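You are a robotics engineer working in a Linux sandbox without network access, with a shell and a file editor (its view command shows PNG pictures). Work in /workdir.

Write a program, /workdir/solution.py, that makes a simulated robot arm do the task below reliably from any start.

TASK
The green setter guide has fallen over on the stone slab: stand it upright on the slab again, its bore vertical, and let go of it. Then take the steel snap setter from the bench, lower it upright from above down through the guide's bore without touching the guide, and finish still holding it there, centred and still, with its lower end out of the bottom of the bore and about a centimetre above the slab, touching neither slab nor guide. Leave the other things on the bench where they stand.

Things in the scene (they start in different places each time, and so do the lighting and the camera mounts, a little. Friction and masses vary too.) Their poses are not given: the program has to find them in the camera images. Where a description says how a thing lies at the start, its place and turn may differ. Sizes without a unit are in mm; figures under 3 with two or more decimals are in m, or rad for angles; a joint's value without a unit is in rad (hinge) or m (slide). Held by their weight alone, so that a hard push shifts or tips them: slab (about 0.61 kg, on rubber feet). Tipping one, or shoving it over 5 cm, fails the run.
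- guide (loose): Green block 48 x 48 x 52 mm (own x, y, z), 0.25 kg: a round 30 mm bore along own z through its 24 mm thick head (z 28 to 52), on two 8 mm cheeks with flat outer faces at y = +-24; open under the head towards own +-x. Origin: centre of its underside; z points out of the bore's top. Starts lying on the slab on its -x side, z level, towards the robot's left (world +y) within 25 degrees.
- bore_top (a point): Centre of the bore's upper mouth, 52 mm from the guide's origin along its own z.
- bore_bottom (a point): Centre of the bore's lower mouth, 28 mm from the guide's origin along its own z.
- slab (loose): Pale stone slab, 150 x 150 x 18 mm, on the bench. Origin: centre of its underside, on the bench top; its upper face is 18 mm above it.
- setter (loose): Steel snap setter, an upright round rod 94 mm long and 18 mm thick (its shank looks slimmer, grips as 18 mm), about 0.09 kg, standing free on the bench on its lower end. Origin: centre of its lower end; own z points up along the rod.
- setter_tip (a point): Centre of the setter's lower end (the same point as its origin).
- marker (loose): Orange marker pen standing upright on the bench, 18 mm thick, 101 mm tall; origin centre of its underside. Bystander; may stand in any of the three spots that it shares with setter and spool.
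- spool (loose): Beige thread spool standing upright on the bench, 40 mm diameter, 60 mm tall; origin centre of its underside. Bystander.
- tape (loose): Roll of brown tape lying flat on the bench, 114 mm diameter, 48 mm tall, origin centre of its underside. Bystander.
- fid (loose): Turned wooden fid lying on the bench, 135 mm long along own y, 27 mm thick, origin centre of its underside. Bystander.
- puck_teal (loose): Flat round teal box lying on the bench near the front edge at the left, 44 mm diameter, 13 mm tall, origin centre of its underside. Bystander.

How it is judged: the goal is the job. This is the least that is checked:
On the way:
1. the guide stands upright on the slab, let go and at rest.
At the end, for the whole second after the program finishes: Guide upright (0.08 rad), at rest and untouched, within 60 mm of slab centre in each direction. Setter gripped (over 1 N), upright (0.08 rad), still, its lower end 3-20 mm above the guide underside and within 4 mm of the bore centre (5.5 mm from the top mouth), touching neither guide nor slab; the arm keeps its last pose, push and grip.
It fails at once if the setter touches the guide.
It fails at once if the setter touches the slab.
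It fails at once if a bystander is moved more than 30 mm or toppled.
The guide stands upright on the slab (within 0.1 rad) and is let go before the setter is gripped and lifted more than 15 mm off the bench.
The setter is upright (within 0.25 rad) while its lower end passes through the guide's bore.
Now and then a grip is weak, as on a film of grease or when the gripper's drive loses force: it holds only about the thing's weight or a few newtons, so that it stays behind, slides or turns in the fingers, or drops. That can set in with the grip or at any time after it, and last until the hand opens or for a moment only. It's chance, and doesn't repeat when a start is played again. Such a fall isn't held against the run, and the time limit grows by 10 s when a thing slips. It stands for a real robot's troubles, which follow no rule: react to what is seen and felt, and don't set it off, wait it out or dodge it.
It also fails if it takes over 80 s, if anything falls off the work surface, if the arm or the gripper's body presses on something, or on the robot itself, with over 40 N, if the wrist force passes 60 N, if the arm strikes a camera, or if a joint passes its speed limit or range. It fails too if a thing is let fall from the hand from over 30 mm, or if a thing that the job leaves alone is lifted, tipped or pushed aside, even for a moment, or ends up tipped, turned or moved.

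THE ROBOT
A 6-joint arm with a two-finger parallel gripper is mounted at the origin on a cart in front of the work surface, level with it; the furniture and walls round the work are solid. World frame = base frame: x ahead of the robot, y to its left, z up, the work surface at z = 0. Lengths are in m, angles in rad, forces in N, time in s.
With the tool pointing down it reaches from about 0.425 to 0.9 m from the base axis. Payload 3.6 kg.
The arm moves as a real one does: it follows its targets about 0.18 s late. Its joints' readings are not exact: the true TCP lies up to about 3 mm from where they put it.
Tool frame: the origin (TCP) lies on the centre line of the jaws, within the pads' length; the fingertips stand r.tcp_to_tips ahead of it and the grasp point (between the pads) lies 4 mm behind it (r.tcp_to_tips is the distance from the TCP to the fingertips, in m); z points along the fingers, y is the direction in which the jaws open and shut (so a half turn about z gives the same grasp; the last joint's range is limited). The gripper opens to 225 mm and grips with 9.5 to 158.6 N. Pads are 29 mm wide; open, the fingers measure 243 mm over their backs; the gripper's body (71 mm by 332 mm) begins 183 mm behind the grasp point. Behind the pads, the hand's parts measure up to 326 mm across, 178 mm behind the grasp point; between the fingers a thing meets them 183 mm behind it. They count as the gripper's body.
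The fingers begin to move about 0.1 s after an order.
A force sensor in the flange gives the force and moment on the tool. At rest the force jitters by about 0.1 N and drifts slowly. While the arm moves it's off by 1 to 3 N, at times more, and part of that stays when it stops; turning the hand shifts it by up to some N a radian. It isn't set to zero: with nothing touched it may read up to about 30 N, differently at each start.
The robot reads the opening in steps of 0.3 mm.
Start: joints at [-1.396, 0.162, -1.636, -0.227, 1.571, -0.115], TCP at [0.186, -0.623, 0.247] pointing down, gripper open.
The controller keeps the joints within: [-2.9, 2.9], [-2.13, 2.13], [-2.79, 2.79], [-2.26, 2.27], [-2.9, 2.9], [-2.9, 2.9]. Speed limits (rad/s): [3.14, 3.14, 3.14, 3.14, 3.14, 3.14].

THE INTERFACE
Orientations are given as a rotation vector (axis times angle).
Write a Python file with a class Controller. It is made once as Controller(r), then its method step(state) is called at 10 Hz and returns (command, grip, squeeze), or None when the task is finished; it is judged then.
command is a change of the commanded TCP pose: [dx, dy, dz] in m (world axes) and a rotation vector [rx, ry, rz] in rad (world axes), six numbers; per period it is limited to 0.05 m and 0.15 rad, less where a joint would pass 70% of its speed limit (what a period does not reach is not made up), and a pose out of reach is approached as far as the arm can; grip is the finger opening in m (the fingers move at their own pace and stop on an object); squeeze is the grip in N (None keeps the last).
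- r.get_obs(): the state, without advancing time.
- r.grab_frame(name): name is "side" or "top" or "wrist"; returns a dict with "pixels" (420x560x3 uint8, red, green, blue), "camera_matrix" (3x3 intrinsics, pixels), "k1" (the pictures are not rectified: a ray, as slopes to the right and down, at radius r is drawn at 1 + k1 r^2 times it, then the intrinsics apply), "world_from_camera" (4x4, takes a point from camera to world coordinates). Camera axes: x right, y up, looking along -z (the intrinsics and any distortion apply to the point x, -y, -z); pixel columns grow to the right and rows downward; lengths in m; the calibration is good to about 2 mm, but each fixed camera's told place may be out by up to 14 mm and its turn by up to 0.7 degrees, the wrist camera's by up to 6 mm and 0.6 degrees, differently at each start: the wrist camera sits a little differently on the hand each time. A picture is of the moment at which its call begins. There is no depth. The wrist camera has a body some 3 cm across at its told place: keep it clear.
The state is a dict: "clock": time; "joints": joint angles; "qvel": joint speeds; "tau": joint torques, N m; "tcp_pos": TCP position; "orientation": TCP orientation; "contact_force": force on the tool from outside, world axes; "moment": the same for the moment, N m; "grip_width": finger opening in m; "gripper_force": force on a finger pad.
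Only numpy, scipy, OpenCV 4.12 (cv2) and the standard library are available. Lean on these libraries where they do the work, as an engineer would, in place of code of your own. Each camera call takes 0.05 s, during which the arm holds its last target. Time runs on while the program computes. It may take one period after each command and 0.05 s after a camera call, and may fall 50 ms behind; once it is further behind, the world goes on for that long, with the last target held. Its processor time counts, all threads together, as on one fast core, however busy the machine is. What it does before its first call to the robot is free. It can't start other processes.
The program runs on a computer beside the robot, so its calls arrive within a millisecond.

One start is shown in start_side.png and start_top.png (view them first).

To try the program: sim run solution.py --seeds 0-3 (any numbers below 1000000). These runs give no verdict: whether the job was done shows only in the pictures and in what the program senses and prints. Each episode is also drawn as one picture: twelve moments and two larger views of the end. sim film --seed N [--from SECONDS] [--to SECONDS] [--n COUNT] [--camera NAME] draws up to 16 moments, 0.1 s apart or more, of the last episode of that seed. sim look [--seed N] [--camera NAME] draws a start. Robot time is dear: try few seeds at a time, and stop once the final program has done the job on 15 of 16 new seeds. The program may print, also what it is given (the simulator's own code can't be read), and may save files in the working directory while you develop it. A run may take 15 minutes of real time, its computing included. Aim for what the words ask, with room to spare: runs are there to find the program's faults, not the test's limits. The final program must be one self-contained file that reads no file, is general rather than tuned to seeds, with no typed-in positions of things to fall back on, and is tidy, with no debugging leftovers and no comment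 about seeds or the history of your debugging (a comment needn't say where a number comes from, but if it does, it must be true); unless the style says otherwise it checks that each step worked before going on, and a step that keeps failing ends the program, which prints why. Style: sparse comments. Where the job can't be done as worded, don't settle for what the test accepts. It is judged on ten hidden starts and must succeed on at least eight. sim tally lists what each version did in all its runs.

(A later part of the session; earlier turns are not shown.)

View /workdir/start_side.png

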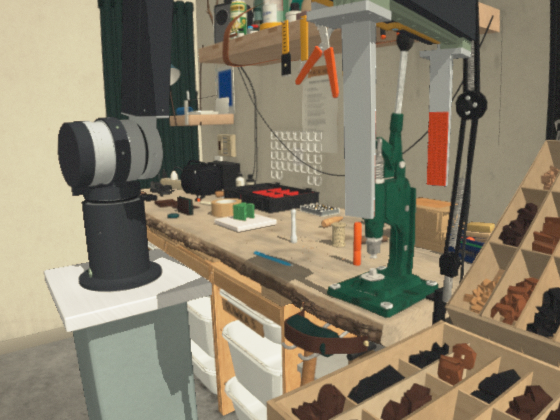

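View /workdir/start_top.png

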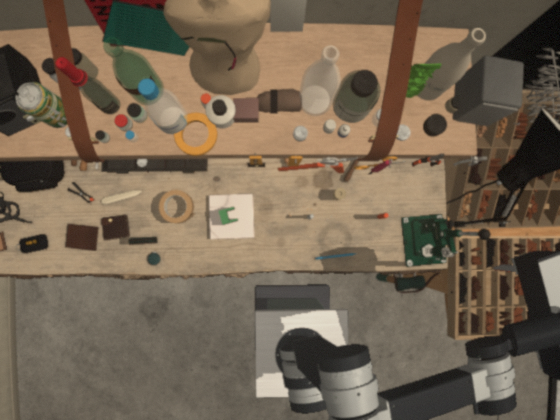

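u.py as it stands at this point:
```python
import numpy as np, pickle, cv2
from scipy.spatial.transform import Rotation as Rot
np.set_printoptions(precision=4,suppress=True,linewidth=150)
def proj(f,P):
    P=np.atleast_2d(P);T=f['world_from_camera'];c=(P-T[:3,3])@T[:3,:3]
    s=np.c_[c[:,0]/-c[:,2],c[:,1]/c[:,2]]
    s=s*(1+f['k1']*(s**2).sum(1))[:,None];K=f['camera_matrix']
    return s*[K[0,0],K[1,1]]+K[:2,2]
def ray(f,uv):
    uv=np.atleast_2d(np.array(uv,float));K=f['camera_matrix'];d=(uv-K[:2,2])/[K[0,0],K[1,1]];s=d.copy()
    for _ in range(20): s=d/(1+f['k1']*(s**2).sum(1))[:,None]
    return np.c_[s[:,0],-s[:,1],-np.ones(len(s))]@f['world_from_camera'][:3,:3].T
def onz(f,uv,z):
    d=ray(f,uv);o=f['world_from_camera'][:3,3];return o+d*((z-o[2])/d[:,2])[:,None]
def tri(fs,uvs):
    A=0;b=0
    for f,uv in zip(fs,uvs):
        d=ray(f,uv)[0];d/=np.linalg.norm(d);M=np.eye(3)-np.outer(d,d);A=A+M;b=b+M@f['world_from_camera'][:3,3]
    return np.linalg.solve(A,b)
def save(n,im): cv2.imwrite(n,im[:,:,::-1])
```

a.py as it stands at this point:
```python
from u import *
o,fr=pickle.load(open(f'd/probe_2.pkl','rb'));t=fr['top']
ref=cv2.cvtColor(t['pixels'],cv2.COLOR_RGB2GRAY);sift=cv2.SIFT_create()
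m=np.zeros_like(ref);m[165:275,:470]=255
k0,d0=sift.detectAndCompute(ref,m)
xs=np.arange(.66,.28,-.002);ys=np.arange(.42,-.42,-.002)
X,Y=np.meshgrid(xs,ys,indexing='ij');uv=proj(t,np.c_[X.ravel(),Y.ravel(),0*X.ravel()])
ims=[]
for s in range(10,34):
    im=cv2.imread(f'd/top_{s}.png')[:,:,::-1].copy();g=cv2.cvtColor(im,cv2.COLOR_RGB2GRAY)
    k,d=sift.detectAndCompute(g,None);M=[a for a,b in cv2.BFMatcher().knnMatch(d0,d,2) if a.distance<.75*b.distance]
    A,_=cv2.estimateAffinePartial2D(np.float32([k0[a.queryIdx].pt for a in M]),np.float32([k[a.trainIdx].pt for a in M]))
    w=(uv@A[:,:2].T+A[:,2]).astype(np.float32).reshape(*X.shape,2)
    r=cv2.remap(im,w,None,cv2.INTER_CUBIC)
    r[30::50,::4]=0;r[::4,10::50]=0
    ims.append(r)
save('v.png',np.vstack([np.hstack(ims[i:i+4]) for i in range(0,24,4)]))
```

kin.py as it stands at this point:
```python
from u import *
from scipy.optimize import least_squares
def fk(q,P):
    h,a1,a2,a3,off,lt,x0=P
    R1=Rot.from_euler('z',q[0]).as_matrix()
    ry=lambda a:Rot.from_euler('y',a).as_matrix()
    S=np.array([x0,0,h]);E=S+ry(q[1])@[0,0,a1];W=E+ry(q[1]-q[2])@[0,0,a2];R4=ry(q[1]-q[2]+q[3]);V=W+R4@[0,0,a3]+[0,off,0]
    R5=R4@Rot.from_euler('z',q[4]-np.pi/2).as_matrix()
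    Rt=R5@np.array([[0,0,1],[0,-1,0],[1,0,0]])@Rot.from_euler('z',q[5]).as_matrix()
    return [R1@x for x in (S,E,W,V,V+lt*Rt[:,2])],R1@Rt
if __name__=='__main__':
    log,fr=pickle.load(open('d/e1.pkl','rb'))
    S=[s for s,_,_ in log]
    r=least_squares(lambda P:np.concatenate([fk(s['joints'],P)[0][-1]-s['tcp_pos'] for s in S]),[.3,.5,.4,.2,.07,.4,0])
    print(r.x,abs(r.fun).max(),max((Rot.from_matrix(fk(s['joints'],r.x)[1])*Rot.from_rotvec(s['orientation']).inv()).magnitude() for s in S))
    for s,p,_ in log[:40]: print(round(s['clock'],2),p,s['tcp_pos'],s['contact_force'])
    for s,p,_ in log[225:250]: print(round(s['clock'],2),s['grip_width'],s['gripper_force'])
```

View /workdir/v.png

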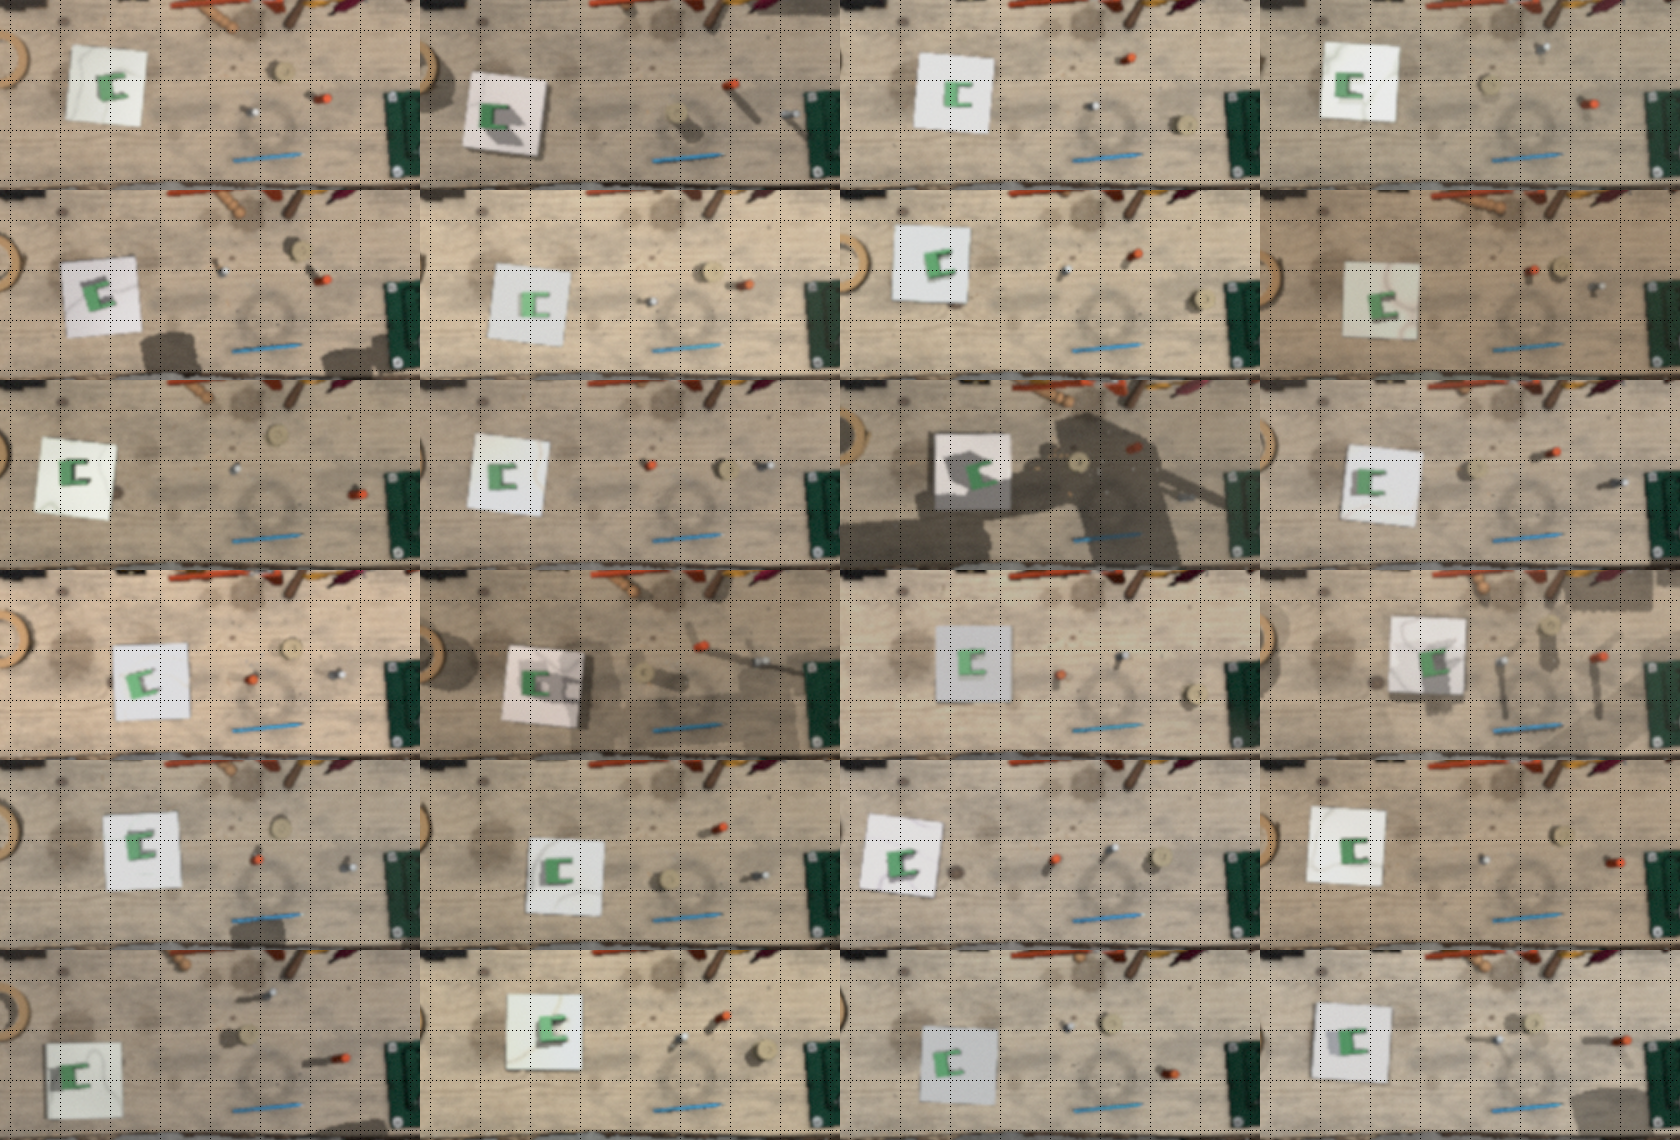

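```bash
cd /workdir; cat > vis.py <<'E'
import itertools
import cv2
import numpy as np
from scipy.optimize import least_squares
from scipy.spatial.transform import Rotation as Rot

cv2.setNumThreads(1)


def pose(p=(0, 0, 0), R=np.eye(3)):
    T = np.eye(4)
    T[:3, :3], T[:3, 3] = R, p
    return T


def nudge(v):
    return pose(v[:3], Rot.from_rotvec(v[3:]).as_matrix())


def apply(T, P):
    return P @ T[:3, :3].T + T[:3, 3]


def box(*spans):
    return np.array(list(itertools.product(*spans))) / 1000


def lathe(*rings):
    a = np.arange(20) * np.pi / 10
    return np.vstack([np.c_[r * np.cos(a), r * np.sin(a), np.full(20, z)] for z, r in rings]) / 1000


GUIDE = [box((-24, 24), (-24, 24), (2, 26)), box((-24, 24), (-24, -16), (-26, 26)), box((-24, 24), (16, 24), (-26, 26))]
GREEN, RED, STEEL = (-.5, 1, -.5), (1, -1, 0), (-1, 0, 1)


class View:
    def __init__(self, frame, mount=np.eye(4), fix=np.eye(4)):
        self.rgb = frame["pixels"].astype(np.float32)
        self.K, self.k1 = frame["camera_matrix"], frame["k1"]
        self.tool = frame["world_from_camera"] @ np.linalg.inv(mount)
        self.camera = frame["world_from_camera"] @ fix

    def pixels(self, P):
        s = P[:, :2] / P[:, 2:] * (-1, 1)
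        return s * (1 + self.k1 * (s * s).sum(1, keepdims=True)) * self.K.diagonal()[:2] + self.K[:2, 2]

    def sample(self, uv):
        return cv2.remap(self.rgb, uv.astype(np.float32), None, cv2.INTER_LINEAR, borderMode=cv2.BORDER_REPLICATE)


def outline(view, parts, T):
    """Points on the silhouette of convex parts, with their pixels and outward normals."""
    points, normals, hulls = [], [], []
    for P in parts:
        uv = view.pixels(apply(T, P))
        a = cv2.convexHull(uv.astype(np.float32), returnPoints=False).ravel()
        b = np.roll(a, -1)
        d = uv[b] - uv[a]
        length = np.linalg.norm(d, axis=1)
        s = np.r_[0, np.cumsum(length)]
        at = np.arange(1, s[-1], 2.)
        i = np.searchsorted(s, at) - 1
        points.append(P[a[i]] + ((at - s[i]) / length[i])[:, None] * (P[b[i]] - P[a[i]]))
        normals.append(d[i, ::-1] * (1, -1) / length[i, None])
        hulls.append(uv[a].astype(np.float32))
    X, n = np.vstack(points), np.vstack(normals)
    uv = view.pixels(apply(T, X))
    keep = [all(cv2.pointPolygonTest(h, q, False) < 0 for h in hulls) for q in (uv + n).tolist()]
    return X[keep], uv[keep], n[keep]


def edges(view, parts, T, colour, reach):
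    X, uv, n = outline(view, parts, T)
    t = np.arange(-reach - 2, reach + 2.1, .5)
    f = colour(view.sample(uv[:, None] + t[:, None] * n[:, None]))
    drop = f[:, :-2] - f[:, 2:]
    k = drop[:, 3:-3].argmax(1) + 3
    near = k[:, None] + np.arange(-3, 4)
    w = np.take_along_axis(drop, near, 1).clip(0)
    shift = (w * t[1:-1][near]).sum(1) / (w.sum(1) + 1e-9)
    return X, uv + shift[:, None] * n, n, w.sum(1) / 2


def fit(sights, x0, sigma, reaches=(6, 3, 2)):
    """sights: (view, parts, colour, least contrast, x -> camera_from_part)."""
    x = x0 = np.array(x0, float)
    for reach in reaches:
        found, total = [], 0
        for view, parts, colour, least, where in sights:
            X, q, n, contrast = edges(view, parts, where(x), colour, reach)
            good = contrast > least
            found.append((view, where, X[good], q[good], n[good]))
            total += len(X)

        def misses(x):
            return np.concatenate([((v.pixels(apply(where(x), X)) - q) * n).sum(1) for v, where, X, q, n in found])

        for _ in range(2):
            w = 1 / np.sqrt(1 + (misses(x) / (.25 * reach)) ** 2)
            x = least_squares(lambda x: np.r_[w * misses(x), (x - x0) / sigma], x, x_scale=sigma, max_nfev=2).x
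    return x, (np.abs(misses(x)) < 1).sum() / total, misses(x)
E
cat > a.py <<'E'
from u import *
from vis import *
import time
inv=np.linalg.inv
log,fr=pickle.load(open('d/e1.pkl','rb'))
st,f=fr[0];mount=inv(pose(st['tcp_pos'],Rot.from_rotvec(st['orientation']).as_matrix()))@f['wrist']['world_from_camera']
V=[View(f['wrist'],mount) for _,f in fr]
# pad corners
for uv in [(20+445/4,200+(1242-1120)/4),(20+457/4,200+(1365-1120)/4),(20+170/4,200+(1438-1120)/4),(20+195/4,200+(1614-1120)/4)]:
    ff=dict(fr[9][1]['wrist']);ff['world_from_camera']=mount;d=ray(ff,np.array(uv)-.5)[0];o=mount[:3,3];print(o+d*(-.1125-o[1])/d[1])
for uv in [(380+(688-560)/4,200+(1236-1120)/4),(380+(670-560)/4,200+(1358-1120)/4),(380+(938-560)/4,200+(1424-1120)/4),(380+(916-560)/4,200+(1608-1120)/4)]:
    d=ray(ff,np.array(uv)-.5)[0];print(o+d*(.1125-o[1])/d[1])
green=lambda c:c@np.float32(GREEN);red=lambda c:c@np.float32(RED)
print(onz(fr[9][1]['wrist'],(321,190),.066))
G0=pose((.455,.222,.042),np.array([[0,1,0],[0,0,1],[1,0,0]]))
def draw(v,parts,T,x,y,w=140,k=4):
    im=cv2.resize(v.rgb.astype(np.uint8)[y:y+w,x:x+w],None,fx=k,fy=k,interpolation=cv2.INTER_CUBIC)
    X,uv,n=outline(v,parts,T)
    for p,m in zip(uv,n): cv2.circle(im,tuple(((p-(x,y)+.5)*k-.5).round().astype(int).tolist()),1,(255,255,0),-1)
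    return im
for i in (7,8,9):
    t=time.time();x,q,m=fit([(V[i],GUIDE,green,10,lambda x:inv(V[i].camera)@G0@nudge(x))],np.zeros(6),np.array([.02,.02,.02,.2,.2,.2]),(14,8,4,2,2));print(x,q,m.std(),time.time()-t)
ids=(3,7,8,9)
x,q,m=fit([(V[i],GUIDE,green,10,lambda x,i=i:inv(V[i].camera@nudge(x[6:]))@G0@nudge(x[:6])) for i in ids[1:]],np.zeros(12),np.array([.02,.02,.02,.2,.2,.2]+[.004]*3+[.006]*3),(14,8,4,2,2));print(x,q,m.std())
save('v.png',np.hstack([draw(V[i],GUIDE,inv(V[i].camera@nudge(x[6:]))@G0@nudge(x[:6]),a,b) for i,a,b in((9,250,120),(7,290,70),(8,280,180))]))
E
python3 a.py
```

View /workdir/v.png

```text
[ 0.0084 -0.1125  0.0072]
[-0.0183 -0.1125  0.0076]
[ 0.0088 -0.1125 -0.0945]
[-0.0181 -0.1125 -0.0948]
[ 0.0125  0.1125 -0.0027]
[-0.0144  0.1125  0.0015]
[ 0.0133  0.1125 -0.0999]
[-0.0136  0.1125 -0.1007]
[[0.4484 0.2313 0.066 ]]
[-0.0047 -0.0044  0.0036  0.0883 -0.0036  0.0123] 0.9269662921348315 0.6439418032957699 0.018263816833496094
[-0.0179  0.0025  0.0111  0.0731 -0.0035 -0.1632] 0.8223684210526315 0.6905639238403121 0.015059232711791992
[-0.0052 -0.0041  0.0042  0.0901 -0.0148 -0.0192] 0.9710982658959537 0.4060854176741403 0.016368389129638672
[-0.0018 -0.0051  0.0077  0.0782 -0.0146 -0.0123  0.0002  0.0047  0.0041 -0.0043  0.0035 -0.0117] 0.9233791748526523 0.5397398742018067
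```

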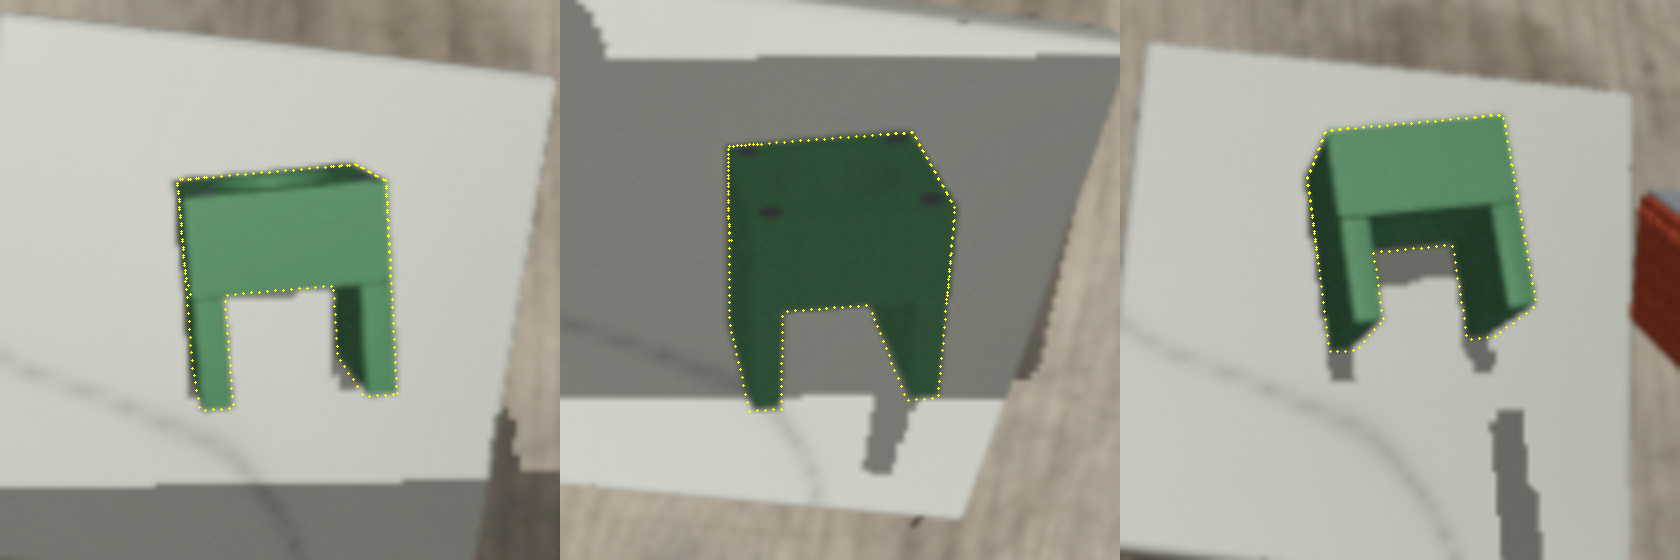

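```bash
cd /workdir; cat > a.py <<'E'
from u import *
from vis import *
from kin import fk
P=[0.2799,0.4294,0.3445,0.2409,0.0748,0.3798,0]
inv=np.linalg.inv
log,fr=pickle.load(open('d/e1.pkl','rb'))
st,f=fr[0];mount=inv(pose(st['tcp_pos'],Rot.from_rotvec(st['orientation']).as_matrix()))@f['wrist']['world_from_camera']
V=[View(f['wrist'],mount) for _,f in fr]
red=lambda c:c@np.float32(RED)
def pads(w,g):
    hw,zt,zb,th,of=g;w=w*500+of
    return [box((-hw,hw),(w,w+th),(zb,zt)),box((-hw,hw),(-w-th,-w),(zb,zt))]
ids=[2,4,6,9,10,11,12,13]
g=np.array([13.5,7.5,-96,1.5,0]);x=np.zeros(6)
for it,reach in enumerate((10,6,3,2,2,2)):
    D=[]
    for i in ids:
        w=fr[i][0]['grip_width'];pp=pads(w,g)
        for k,p in enumerate(pp):
            X,q,n,c=edges(V[i],[p],inv(mount@nudge(x)),red,reach);ok=c>20
            lo,hi=p.min(0),p.max(0);D.append((i,w,k,((X-lo)/(hi-lo))[ok],q[ok],n[ok]))
    def res(z):
        gg=z[6:].copy();T=inv(mount@nudge(z[:6]));o=[]
        for i,w,k,U,q,n in D:
            p=pads(w,gg)[k];lo,hi=p.min(0),p.max(0);o.append(((V[i].pixels(apply(T,lo+U*(hi-lo)))-q)*n).sum(1))
        return np.r_[np.concatenate(o),(gg[1]-7.5)*100]
    r=least_squares(res,np.r_[x,g],loss='soft_l1',f_scale=.3,x_scale='jac');x,g=r.x[:6],r.x[6:];print(x,g,r.fun.std())
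def draw(v,parts,T,x,y,w=140,k=4):
    im=cv2.resize(v.rgb.astype(np.uint8)[y:y+w,x:x+w],None,fx=k,fy=k,interpolation=cv2.INTER_CUBIC)
    X,uv,n=outline(v,parts,T)
    for p,m in zip(uv,n): cv2.circle(im,tuple(((p-(x,y)+.5)*k-.5).round().astype(int).tolist()),1,(255,255,0),-1)
    return im
save('v.png',np.hstack([draw(V[i],pads(fr[i][0]['grip_width'],g),inv(mount@nudge(x)),a,b) for i,a,b in((9,20,200),(9,380,200),(13,200,200))]))
# bench texture
sift=cv2.SIFT_create(contrastThreshold=.008);F=[]
ids=list(range(2,10))
for i in ids:
    f=fr[i][1]['wrist'];gm=cv2.cvtColor(f['pixels'],cv2.COLOR_RGB2GRAY);c=f['pixels'].astype(float)
    m=((c[...,0]-c[...,2]>10)&(c[...,0]-c[...,1]<25)&(c[...,0]>120)).astype(np.uint8);m=cv2.erode(m,np.ones((5,5)))
    k,d=sift.detectAndCompute(gm,m);uv=np.array([a.pt for a in k])-.25;F.append((uv,d,onz(f,uv,0)))
M=[]
for a in range(len(ids)):
  for b in range(a):
    mm=[p for p,q in cv2.BFMatcher().knnMatch(F[a][1],F[b][1],2) if p.distance<.7*q.distance and np.linalg.norm(F[a][2][p.queryIdx]-F[b][2][p.trainIdx])<.025]
    if mm: M.append((a,b,F[a][0][[p.queryIdx for p in mm]],F[b][0][[p.trainIdx for p in mm]]))
print([(a,b,len(u)) for a,b,u,_ in M])
def res(z):
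    fs=[]
    for i in ids:
        f=dict(fr[i][1]['wrist']);pts,R=fk(fr[i][0]['joints']+z[6:12],P);f['world_from_camera']=pose(pts[-1],R)@mount@nudge(z[:6]);K=f['camera_matrix'].copy();K[[0,1],[0,1]]*=1+z[12];f['camera_matrix']=K;fs.append(f)
    return np.r_[np.concatenate([(onz(fs[a],u,0)-onz(fs[b],v,0))[:,:2].ravel()*1000 for a,b,u,v in M]),z[6:12]/.002*.3,z[12]/.003*.3]
r=least_squares(res,np.zeros(13),loss='cauchy',f_scale=.4,x_scale='jac');print(r.x,np.median(abs(r.fun)))
print(apply(inv(mount@nudge(r.x[:6])),np.zeros(3)),apply(inv(mount@nudge(x)),np.zeros(3)),apply(inv(mount),np.zeros(3)))
E
python3 a.py
```

View /workdir/v.png

```text
[-0.0029  0.0032 -0.0024  0.0026 -0.006  -0.0063] [ 13.2508   7.5    -93.3382   2.6877  -0.029 ] 1.2381017165995143
[-0.0029  0.0033 -0.0025  0.0024 -0.0059 -0.0064] [ 13.2518   7.5    -93.2023   2.7315  -0.0488] 0.4894328209790838
[-0.0029  0.0033 -0.0025  0.0024 -0.0058 -0.0064] [ 13.2542   7.5    -93.1953   2.726   -0.0505] 0.38727752262171855
[-0.0029  0.0033 -0.0026  0.0024 -0.0058 -0.0064] [ 13.2597   7.5    -93.1913   2.7222  -0.0499] 0.3427349068055107
[-0.0029  0.0033 -0.0026  0.0023 -0.0058 -0.0064] [ 13.2574   7.5    -93.1909   2.7237  -0.0514] 0.3423903102168248
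[-0.0029  0.0033 -0.0026  0.0024 -0.0058 -0.0065] [ 13.2581   7.5    -93.1938   2.7227  -0.0505] 0.34237279412469734
[(1, 0, 828), (2, 0, 498), (2, 1, 849), (3, 0, 559), (3, 1, 691), (3, 2, 628), (4, 0, 254), (4, 1, 322), (4, 2, 335), (4, 3, 374), (5, 0, 267), (5, 1, 326), (5, 2, 230), (5, 3, 301), (5, 4, 60), (6, 0, 15), (6, 1, 62), (6, 2, 62), (6, 3, 109), (6, 5, 150), (7, 0, 68), (7, 1, 161), (7, 2, 85), (7, 3, 84), (7, 4, 22), (7, 5, 425), (7, 6, 504)]
[-0.0022  0.0032 -0.      0.0019 -0.0052 -0.0163 -0.0004 -0.0025  0.0009 -0.0002  0.0005 -0.      0.0004] 0.12827551044658492
[-0.0058 -0.0298 -0.2983] [-0.0056 -0.03   -0.2958] [-0.0069 -0.0259 -0.2984]
```

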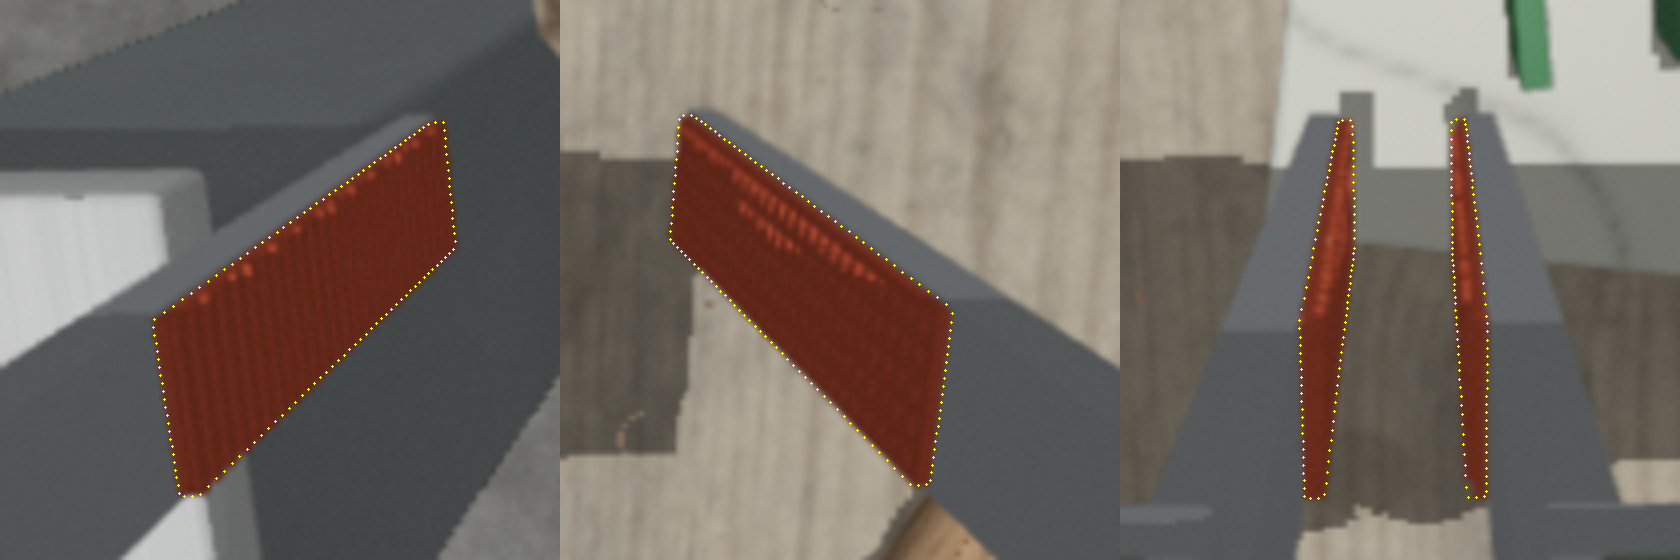

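```bash
cd /workdir; cat > a.py <<'E'
from u import *
from vis import *
inv=np.linalg.inv
log,fr=pickle.load(open('d/e1.pkl','rb'))
st,f=fr[0];mount=inv(pose(st['tcp_pos'],Rot.from_rotvec(st['orientation']).as_matrix()))@f['wrist']['world_from_camera']
fix=nudge(np.array([-0.0029,0.0033,-0.0026,0.0024,-0.0058,-0.0065]))
V=[View(f['wrist'],mount,fix) for _,f in fr]
prof=[(0,9),(12,9),(20,5.5),(86,5.5),(88,6.5),(94,6.5)]
ROD=[lathe(*prof[:3]),lathe(*prof[2:4]),lathe(*prof[3:])]
steel=lambda c:200*(c[...,2]-c[...,0])/(c[...,2]+c[...,0]+1)
ff=dict(fr[4][1]['wrist']);ff['world_from_camera']=V[4].camera
p0=onz(ff,(320+232/4,20+(835-560)/4),0)[0];print(p0)
ids=(3,4,6)
x,q,m=fit([(V[i],ROD,steel,6,lambda x,i=i:inv(V[i].camera)@pose(p0+x)) for i in ids],np.zeros(3),np.array([.02,.02,.005]),(8,4,2,2));print(p0+x,q,m.std())
ims=[];im2=[]
for i in (2,3,4,6):
    v=V[i];T=inv(v.camera)@pose(p0+x);c=v.pixels(apply(T,np.array([[0,0,.05]])))[0].astype(int);a,b=c-35;k=6
    im=cv2.resize(v.rgb.astype(np.uint8)[b:b+70,a:a+70],None,fx=k,fy=k,interpolation=cv2.INTER_CUBIC)
    s=cv2.resize(np.uint8((steel(v.rgb)[b:b+70,a:a+70]*5+170).clip(0,255)),None,fx=k,fy=k,interpolation=cv2.INTER_NEAREST);im2.append(np.dstack([s]*3))
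    X,uv,n=outline(v,ROD,T)
    for p in uv: cv2.circle(im,tuple(((p-(a,b)+.5)*k-.5).round().astype(int).tolist()),1,(255,0,0),-1)
    ims.append(im)
save('v.png',np.vstack([np.hstack(ims),np.hstack(im2)]))
E
python3 a.py
cat > clr.py <<'E'
from u import *
from kin import fk
from scipy.optimize import least_squares
P=[0.2799,0.4294,0.3445,0.2409,0.0748,0.3798,0]
def ik(p,R,q0):
    h,a1,a2,a3,off,lt,_=P
    V=p-lt*R[:,2];q1=np.arctan2(V[1],V[0])-np.arcsin(off/np.hypot(*V[:2]))
    R1=Rot.from_euler('z',q1).as_matrix();Rl=R1.T@R;d=Rl[:,2];q5=np.pi/2+np.arcsin(d[1]);a=np.arctan2(-d[2],d[0])
    R4=Rot.from_euler('y',a).as_matrix();W=R1.T@V-R4@[0,0,a3]-[0,off,h];L=np.hypot(W[0],W[2])
    q3=-np.arccos((L*L-a1*a1-a2*a2)/2/a1/a2);q2=np.arctan2(W[0],W[2])-np.arctan2(a2*np.sin(-q3),a1+a2*np.cos(q3))
    M=(R4@Rot.from_euler('z',q5-np.pi/2).as_matrix()@np.array([[0,0,1],[0,-1,0],[1,0,0]])).T@Rl
    return np.array([q1,q2,q3,a-q2+q3,q5,np.arctan2(M[1,0],M[0,0])])
g=np.array(np.meshgrid([-.0355,0,.0355],np.linspace(-.166,.166,23),np.linspace(-.187,-.315,7))).reshape(3,-1).T
a=np.arange(12)*np.pi/6
cyl=np.vstack([np.c_[.036*np.cos(a),.036*np.sin(a),a*0+z] for z in np.linspace(-.315,-.44,6)])
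cam=np.array(np.meshgrid([.074,.108],[-.01,.024],[-.302,-.268])).reshape(3,-1).T
HAND=np.vstack([g,cyl,cam])
OB={'file':([.57,-.18,.35],[.61,-.13,.6]),'plier':([.57,-.10,.38],[.61,-.04,.6]),'plier2':([.57,-.04,.415],[.61,.09,.6]),'ruler':([.575,-.5,.445],[.61,.18,.6]),'shelf':([.59,-.5,.495],[.9,1.2,.7]),
'press':([.32,-.48,0],[.47,-.385,.29]),'lever':([.37,-.47,0],[.43,-.42,.48]),'lamp':([.42,-.62,0],[.5,-.52,.8]),'low':([.3,-.4,0],[.9,1,.105])}
def clear(p,R):
    X=HAND@R.T+p;o={k:np.linalg.norm(np.maximum(np.maximum(np.array(a)-X,X-b),0),axis=1).min() for k,(a,b) in OB.items()}
    q=ik(p,R,None);pts,_=fk(q,P);lat=Rot.from_euler('z',q[0]).apply([0,1,0])
    def seg(a,b,X):
        t=((X-a)@(b-a)/((b-a)@(b-a))).clip(0,1);return np.linalg.norm(X-a-t[:,None]*(b-a),axis=1).min()
    o['shoulder']=min(seg(pts[0]-.03*lat,pts[0]+.09*lat,X),seg(pts[0]*0,pts[0],X))-.075
    o['upper']=seg(pts[0]+.1*lat,pts[1]+.1*lat,X)-.055
    o['w4']=seg(pts[2]-.03*lat,pts[2]+.075*lat,X)-.055
    o['w4sh']=seg(pts[0]-.03*lat,pts[0]+.09*lat,np.linspace(pts[2]-.03*lat,pts[2]+.075*lat,5))-.13
    return o,q
def ori(psi,t): return Rot.from_euler('ZYX',[psi,t,180],degrees=True).as_matrix()
def rep(n,L):
    r=[clear(np.array(p),R) for p,R in L];m={k:min(o[k] for o,_ in r) for k in r[0][0]};Q=np.array([q for _,q in r])
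    print(n,{k:round(float(v),3) for k,v in m.items() if v<.05},'q3',Q[:,2].min().round(2),'q4',abs(Q[:,3]).max().round(2),'q6',Q[:,5].min().round(2),Q[:,5].max().round(2))
if __name__=='__main__':
    for x in (.40,.53):
      for y in (.07,.32):
        rep(('turn',x,y),[((x,y,.06 if abs(t)<40 else .04),ori(90+d*max(0,t/45),t)) for t in range(-45,46,5) for d in (-25,25)])
        rep(('ins',x,y),[((x,y,z),ori(ps,33)) for z in (.09,.16) for ps in (135,)])
    for x,y in ((.41,-.01),(.5,-.01),(.41,-.12),(.41,-.3),(.5,-.3),(.41,-.2),(.575,-.11),(.575,-.2)):
        for off in (115,130,145):
            ps=min(np.degrees(np.arctan2(y,x))+off,135)
            rep(('set',x,y,round(ps)),[((x,y,z),ori(ps,33)) for z in (.07,.13)]+[((min(x,.49),y,.185),ori(ps,33))])
E
python3 clr.py
```

View /workdir/v.png

```text
[ 0.4284 -0.2444  0.    ]
[ 0.4282 -0.2438 -0.0007] 0.7640449438202247 0.9143072654911781
('turn', 0.4, 0.07) {'file': 0.037, 'plier': 0.022, 'plier2': 0.038, 'low': 0.042, 'w4': 0.035} q3 -2.67 q4 1.14 q6 -2.37 -0.55
('ins', 0.4, 0.07) {'w4': 0.029, 'w4sh': -0.009} q3 -2.92 q4 1.67 q6 -1.93 -1.93
('turn', 0.4, 0.32) {'low': 0.042, 'w4': 0.041, 'w4sh': 0.032} q3 -2.78 q4 1.61 q6 -1.65 -0.29
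('ins', 0.4, 0.32) {'w4': 0.033} q3 -2.31 q4 0.81 q6 -1.4 -1.4
('turn', 0.53, 0.07) {'file': 0.004, 'plier': 0.004, 'plier2': 0.004, 'ruler': 0.0, 'shelf': 0.013, 'low': 0.042, 'w4': 0.024} q3 -2.44 q4 1.28 q6 -2.22 -0.62
('ins', 0.53, 0.07) {'w4': 0.03} q3 -2.63 q4 1.68 q6 -2.09 -2.09
('turn', 0.53, 0.32) {'plier2': 0.004, 'ruler': 0.009, 'shelf': 0.013, 'low': 0.042, 'w4': 0.041} q3 -2.41 q4 1.3 q6 -1.63 -0.37
('ins', 0.53, 0.32) {'w4': 0.028} q3 -2.14 q4 0.95 q6 -1.6 -1.6
('set', 0.41, -0.01, 114) {'w4': 0.029, 'w4sh': 0.025} q3 -2.8 q4 1.41 q6 -1.7 -1.7
('set', 0.41, -0.01, 129) {'upper': 0.046, 'w4': 0.029, 'w4sh': -0.039} q3 -3.06 q4 2.44 q6 -2.05 -2.05
('set', 0.41, -0.01, 135) {} q3 nan q4 nan q6 -2.22 -2.22
('set', 0.5, -0.01, 114) {'plier2': 0.041, 'ruler': 0.0, 'shelf': 0.027, 'w4': 0.031} q3 -2.6 q4 1.41 q6 -1.78 -1.77
('set', 0.5, -0.01, 129) {'ruler': 0.033, 'w4': 0.031, 'w4sh': 0.037} q3 -2.77 q4 1.96 q6 -2.13 -2.12
('set', 0.5, -0.01, 135) {'w4': 0.039, 'w4sh': 0.018} q3 -2.82 q4 2.21 q6 -2.27 -2.27
('set', 0.41, -0.12, 99) {'plier': 0.026, 'plier2': 0.012, 'ruler': 0.021, 'shelf': 0.046, 'w4': 0.03, 'w4sh': 0.036} q3 -2.77 q4 1.43 q6 -1.72 -1.72
('set', 0.41, -0.12, 114) {'plier2': 0.05, 'w4': 0.03, 'w4sh': -0.026} q3 -2.99 q4 2.26 q6 -2.07 -2.07
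('set', 0.41, -0.12, 129) {} q3 nan q4 nan q6 -2.45 -2.45
('set', 0.41, -0.3, 79) {'file': 0.0, 'plier': 0.026, 'ruler': 0.0, 'shelf': 0.026, 'w4': 0.031} q3 -2.58 q4 1.41 q6 -1.78 -1.78
('set', 0.41, -0.3, 94) {'file': 0.002, 'plier': 0.007, 'plier2': 0.049, 'ruler': 0.008, 'shelf': 0.036, 'w4': 0.031, 'w4sh': 0.044} q3 -2.74 q4 1.94 q6 -2.13 -2.13
('set', 0.41, -0.3, 109) {'file': 0.026, 'plier': 0.05, 'ruler': 0.048, 'upper': 0.05, 'w4sh': 0.004} q3 -2.87 q4 2.53 q6 -2.49 -2.49
('set', 0.5, -0.3, 84) {'file': 0.0, 'plier': 0.006, 'plier2': 0.016, 'ruler': 0.0, 'shelf': 0.026, 'w4': 0.032} q3 -2.39 q4 1.34 q6 -1.83 -1.83
('set', 0.5, -0.3, 99) {'file': 0.0, 'plier': 0.0, 'plier2': 0.037, 'ruler': 0.0, 'shelf': 0.026, 'w4': 0.033} q3 -2.54 q4 1.77 q6 -2.17 -2.17
('set', 0.5, -0.3, 114) {'file': 0.0, 'plier': 0.0, 'plier2': 0.013, 'ruler': 0.0, 'shelf': 0.027} q3 -2.64 q4 2.17 q6 -2.52 -2.51
('set', 0.41, -0.2, 89) {'file': 0.0, 'plier': 0.0, 'plier2': 0.0, 'ruler': 0.0, 'shelf': 0.029, 'w4': 0.031} q3 -2.7 q4 1.43 q6 -1.75 -1.75
('set', 0.41, -0.2, 104) {'file': 0.043, 'plier': 0.019, 'plier2': 0.028, 'ruler': 0.035, 'w4': 0.03, 'w4sh': -0.002} q3 -2.89 q4 2.1 q6 -2.1 -2.1
('set', 0.41, -0.2, 119) {} q3 nan q4 nan q6 -2.47 -2.47
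('set', 0.575, -0.11, 104) {'plier': 0.031, 'plier2': 0.0, 'ruler': 0.0, 'shelf': 0.026, 'w4': 0.032} q3 -2.44 q4 1.34 q6 -1.83 -1.82
('set', 0.575, -0.11, 119) {'plier': 0.048, 'plier2': 0.0, 'ruler': 0.003, 'shelf': 0.036, 'w4': 0.033} q3 -2.61 q4 1.77 q6 -2.17 -2.17
('set', 0.575, -0.11, 134) {'plier2': 0.001, 'ruler': 0.031, 'w4sh': 0.04} q3 -2.76 q4 2.17 q6 -2.53 -2.51
('set', 0.575, -0.2, 96) {'file': 0.011, 'plier': 0.0, 'plier2': 0.0, 'ruler': 0.0, 'shelf': 0.003, 'w4': 0.031} q3 -2.4 q4 1.32 q6 -1.87 -1.84
('set', 0.575, -0.2, 111) {'file': 0.03, 'plier': 0.0, 'plier2': 0.0, 'ruler': 0.0, 'shelf': 0.026, 'w4': 0.033} q3 -2.57 q4 1.72 q6 -2.21 -2.18
('set', 0.575, -0.2, 126) {'file': 0.036, 'plier': 0.0, 'plier2': 0.001, 'ruler': 0.023} q3 -2.71 q4 2.09 q6 -2.57 -2.52
/workdir/clr.py:10: RuntimeWarning: invalid value encountered in arccos
  q3=-np.arccos((L*L-a1*a1-a2*a2)/2/a1/a2);q2=np.arctan2(W[0],W[2])-np.arctan2(a2*np.sin(-q3),a1+a2*np.cos(q3))
```

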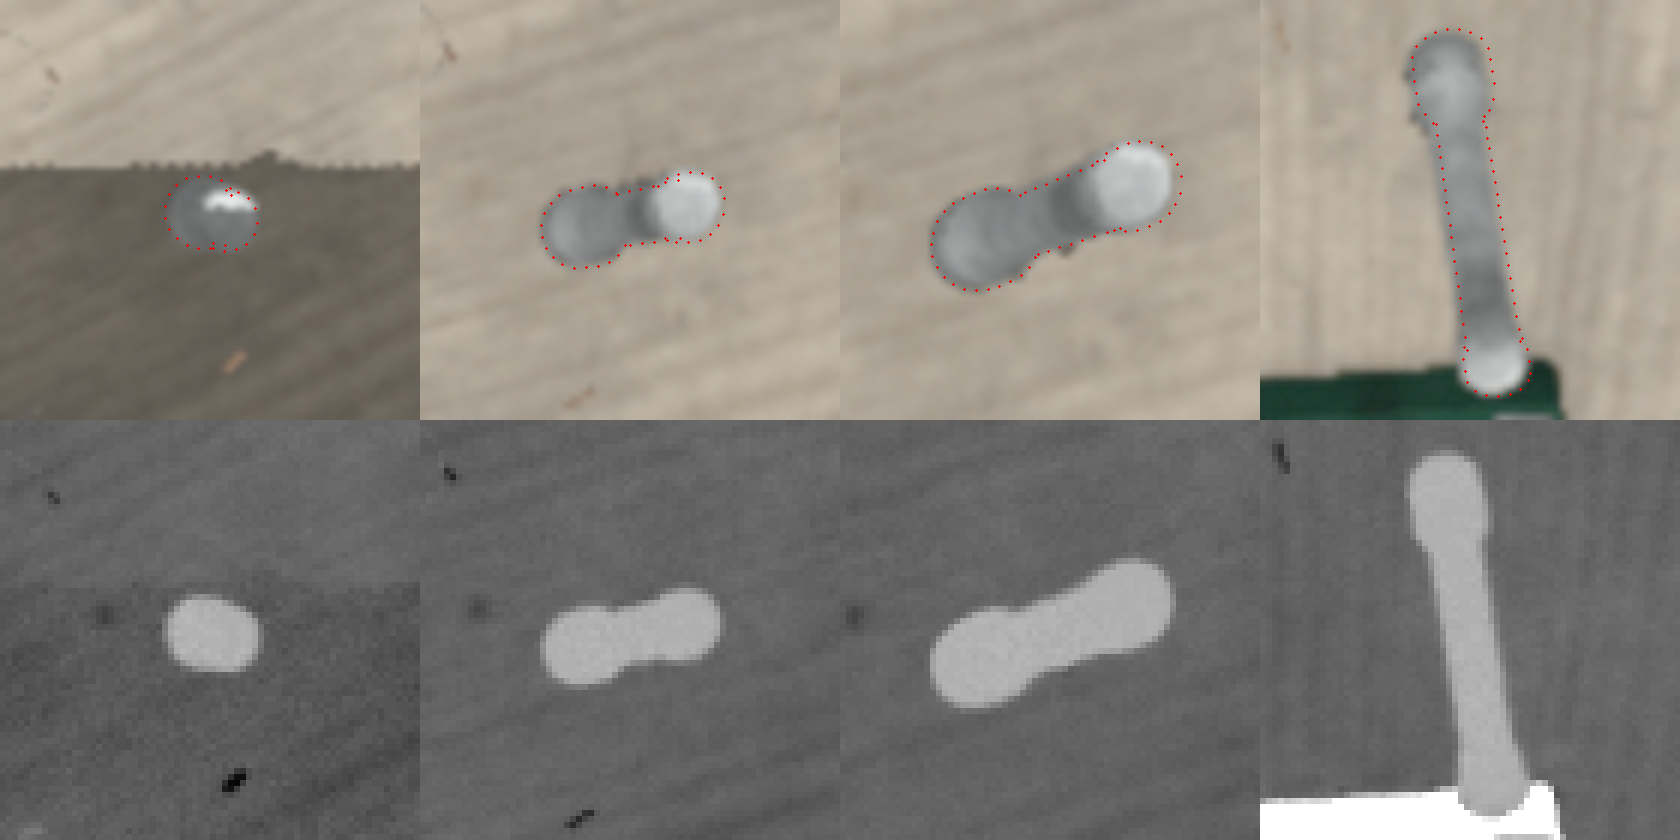

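```bash
cd /workdir; cat > a.py <<'E'
from clr import *
import warnings;warnings.simplefilter('ignore')
def sc(p,R):
    o,q=clear(np.array(p),R)
    if np.isnan(q).any(): return -1
    o['w4']+=.03;o['low']+=.03
    return min(min(o.values()),(2.79+q[2])*.4,(2.26-abs(q[3]))*.4,(2.9-abs(q[5]))*.4)
ps=list(range(-180,180,15))
print('      ',' '.join('%4d'%p for p in ps))
for x,y,zs in [(x,y,(.07,.185)) for x,y in((.41,-.01),(.5,-.01),(.41,-.12),(.41,-.3),(.5,-.3),(.41,-.2),(.575,-.11),(.575,-.2),(.5,-.15))]+[(x,y,(.09,.16)) for x in (.4,.53) for y in (.07,.32)]:
    print(x,y)
    for t in (0,10,20,30):
        print('  %3d '%t,' '.join('%4s'%(int(v*1000) if (v:=min(sc((x,y,z),ori(p,t)) for z in zs))>.005 else '.') for p in ps))
E
python3 a.py
```

```text
       -180 -165 -150 -135 -120 -105  -90  -75  -60  -45  -30  -15    0   15   30   45   60   75   90  105  120  135  150  165
0.41 -0.01
    0     .   82   46   17    .    .    .    .    .   17   51   53   51   49   46   17    .    .    .    .    .   17   29    .
   10     .    5   18   36   15    .    .    .    .    .    .    .    .    .    .    .    .    .    .    .   18   22    7    .
   20     .    .    .    .   33    9    .    .    .    .    .    .    .    .    .    .    .    .    .   11    .    .    .    .
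   30     .    .    .    .   30   19    .    .    .    .    .    .    .    .    .    .    .    .    .   32    .    .    .    .
0.5 -0.01
    0     .    .    .    .    .    .    .    .    .    .    .    .    .    .    .    .    .    .    .    .    .    .    .    .
   10     .   24    .    .    .    .    .    .    .    .    .    .    .    .    .    .    .    .    .    .    .    .    .    .
   20     .    .   13    .    .    .    .    .    .    .    .    .    .    .    .    .    .    .    .    .    .    .   14    .
   30     .    .    .    .    .    .    .    .    .    .    .    .    .    .    .    .    .    .    .    .    .    .    .    .
0.41 -0.12
    0    87   87   51   22    .    .    .    .    .   17   46   53   51   51   51   22    .    .    .    .    .   17    .    .
   10    18   31   49   54   25    .    .    .    .    .    .    .    .    .    .    .    .    .    .    .   15   22    .    .
   20     .    .    .   48   48   14    .    .    .    .    .    .    .    .    .    .    .    .    .    9    .    .    .    .
   30     .    .    .   27   32   26    .    .    .    .    .    .    .    .    .    .    .    .    .    .    .    .    .    .
0.41 -0.3
    0     .    .    .    .    .    .    .    .    .    .    .    .    .    .    .    .    .    .    .    .    .    .    .    .
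   10     .    .    .    .    .    .    .    .    .    .    .    .    .    .    .    .    .    .    .    7   24    .    .    .
   20     .    .    .    .    .    .    .    .    .    .    .    .    .    .    .    .    .    .    .   19   16    .    .    .
   30     .    .    .    .    .    .    .    .    .    .    .    .    .    .    .    .    .    .    .    .    .    .    .    .
0.5 -0.3
    0     .    .    .    .    .    .    .    .    .    .    .    .    .    .    .    .    .    .    .    .    .    .    .    .
   10     .    .    .    .    .    .    .    .    .    .    .    .    .    .    .    .    .    .    .    .    .    .    .    .
   20     .    .    .    .    .    .    .    .    .    .    .    .    .    .    .    .    .    .    .    .    .    .    .    .
   30     .    .    .    .    .    .    .    .    .    .    .    .    .    .    .    .    .    .    .    .    .    .    .    .
0.41 -0.2
    0    18   15   23   22    .    .    .    .    .   19   23   15   19   15   23   22    .    .    .    .    .    .    .   15
   10    18    5    .   15   26    7    .    .    .    .    .    5    6    .    .    .    .    .    .    .   18    .    .   24
   20     .    .    .    .   12    .    .    .    .    .    .    .    .    .    .    .    .    .    .    7    .    .    .    .
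   30     .    .    .    .    .    .    .    .    .    .    .    .    .    .    .    .    .    .    .    .    .    .    .    .
0.575 -0.11
    0     .    .    .    .    .    .    .    .    .    .    .    .    .    .    .    .    .    .    .    .    .    .    .    .
   10     .    .    .    .    .    .    .    .    .    .    .    .    .    .    .    .    .    .    .    .    .    .    .    .
   20    25    8    .    .    .    .    .    .    .    .    .    .    .    .    .    .    .    .    .    .    .    .    .    .
   30     .   40   10    .    .    .    .    .    .    .    .    .    .    .    .    .    .    .    .    .    .    .    .    .
0.575 -0.2
    0     .    .    .    .    .    .    .    .    .    .    .    .    .    .    .    .    .    .    .    .    .    .    .    .
   10     .    .    .    .    .    .    .    .    .    .    .    .    .    .    .    .    .    .    .    .    .    .    .    .
   20    19   14    .    .    .    .    .    .    .    .    .    .    .    .    .    .    .    .    .    .    .    .    .    .
   30    18    .   10    .    .    .    .    .    .    .    .    .    .    .    .    .    .    .    .    .    .    .    .    .
0.5 -0.15
    0    33    .    .    .    .    .    .    .    .    .    .    .    .    .    .    .    .    .    .    .    .    .    .    .
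   10    67   40    .    .    .    .    .    .    .    .    .    .    .    .    .    .    .    .    .    .    .    .    .    .
   20    24   43   33    .    .    .    .    .    .    .    .    .    .    .    .    .    .    .    .    .    .    .    .    .
   30     .    .    7   20    .    .    .    .    .    .    .    .    .    .    .    .    .    .    .    .    .    .    .    .
0.4 0.07
    0     .   12   56   27    8    .    .    .   13   32   63   63   61   59   56   27    8    .    .    .   13   32   63    .
   10     .   16   25   39   30   12    .    .    .    .   14   14   11   10    9    .    .    .    .   18   38   51   33   20
   20     .    .    .    .   20   24    .    .    .    .    .    .    .    .    .    .    .    .    8   32   48    .    .    .
   30     .    .    .    .    .   31    .    .    .    .    .    .    .    .    .    .    .    .   16   62   36    .    .    .
0.4 0.32
    0   114    9    .    6   34   28   31   28   34   51   77   89   88   86   62   51   34   28   31   28   34   51   77   92
   10   106   23    .   19   57   39   30   29   30   32   42   65   64   45   42   32   30   29   30   39   59   72   69   79
   20    57   31    .   16   32   41    9   28   28   33   25   11    5   11   25   33   28   28   36   55   71   64   66   69
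   30     .    .    .    .    .    .   15   26   30    .    .    .    .    .    .    .   44   44   50   76   78   62   62   54
0.53 0.07
    0     .    .    .    .    .    .    .    .    .    .    .    .    .    .    .    .    .    .    .    .    .    .    .    .
   10     .    .    .    .    .    .    .    .    .    .    .    .    .    .    .    .    .    .    .    .    .    .    .   16
   20     .   35    .    .    .    .    .    .    .    .    .    .    .    .    .    .    .    .    .    .    .   21   47   28
   30     .    .    .    .    .    .    .    .    .    .    .    .    .    .    .    .    .    .   14   25   44   54   23    .
0.53 0.32
    0     9    .    .    8   20   20   20   20   20   20   20   20    9    .    .    8   20   20   20   20   20   20   20   20
   10    58    .    .    .    .   18   18    5    .    .    .    .    .    .    .    .    .    5   18   18   18   18   18   40
   20   103    .    .    .    .    .    .    .    .    .    .    .    .    .    .    .    .    .   23   26   26   26   49   79
   30   103    .    .   16    .    .    8    .    .    .    .    .    .    .    .    .    .    .   24   44   44   54   60   70
```

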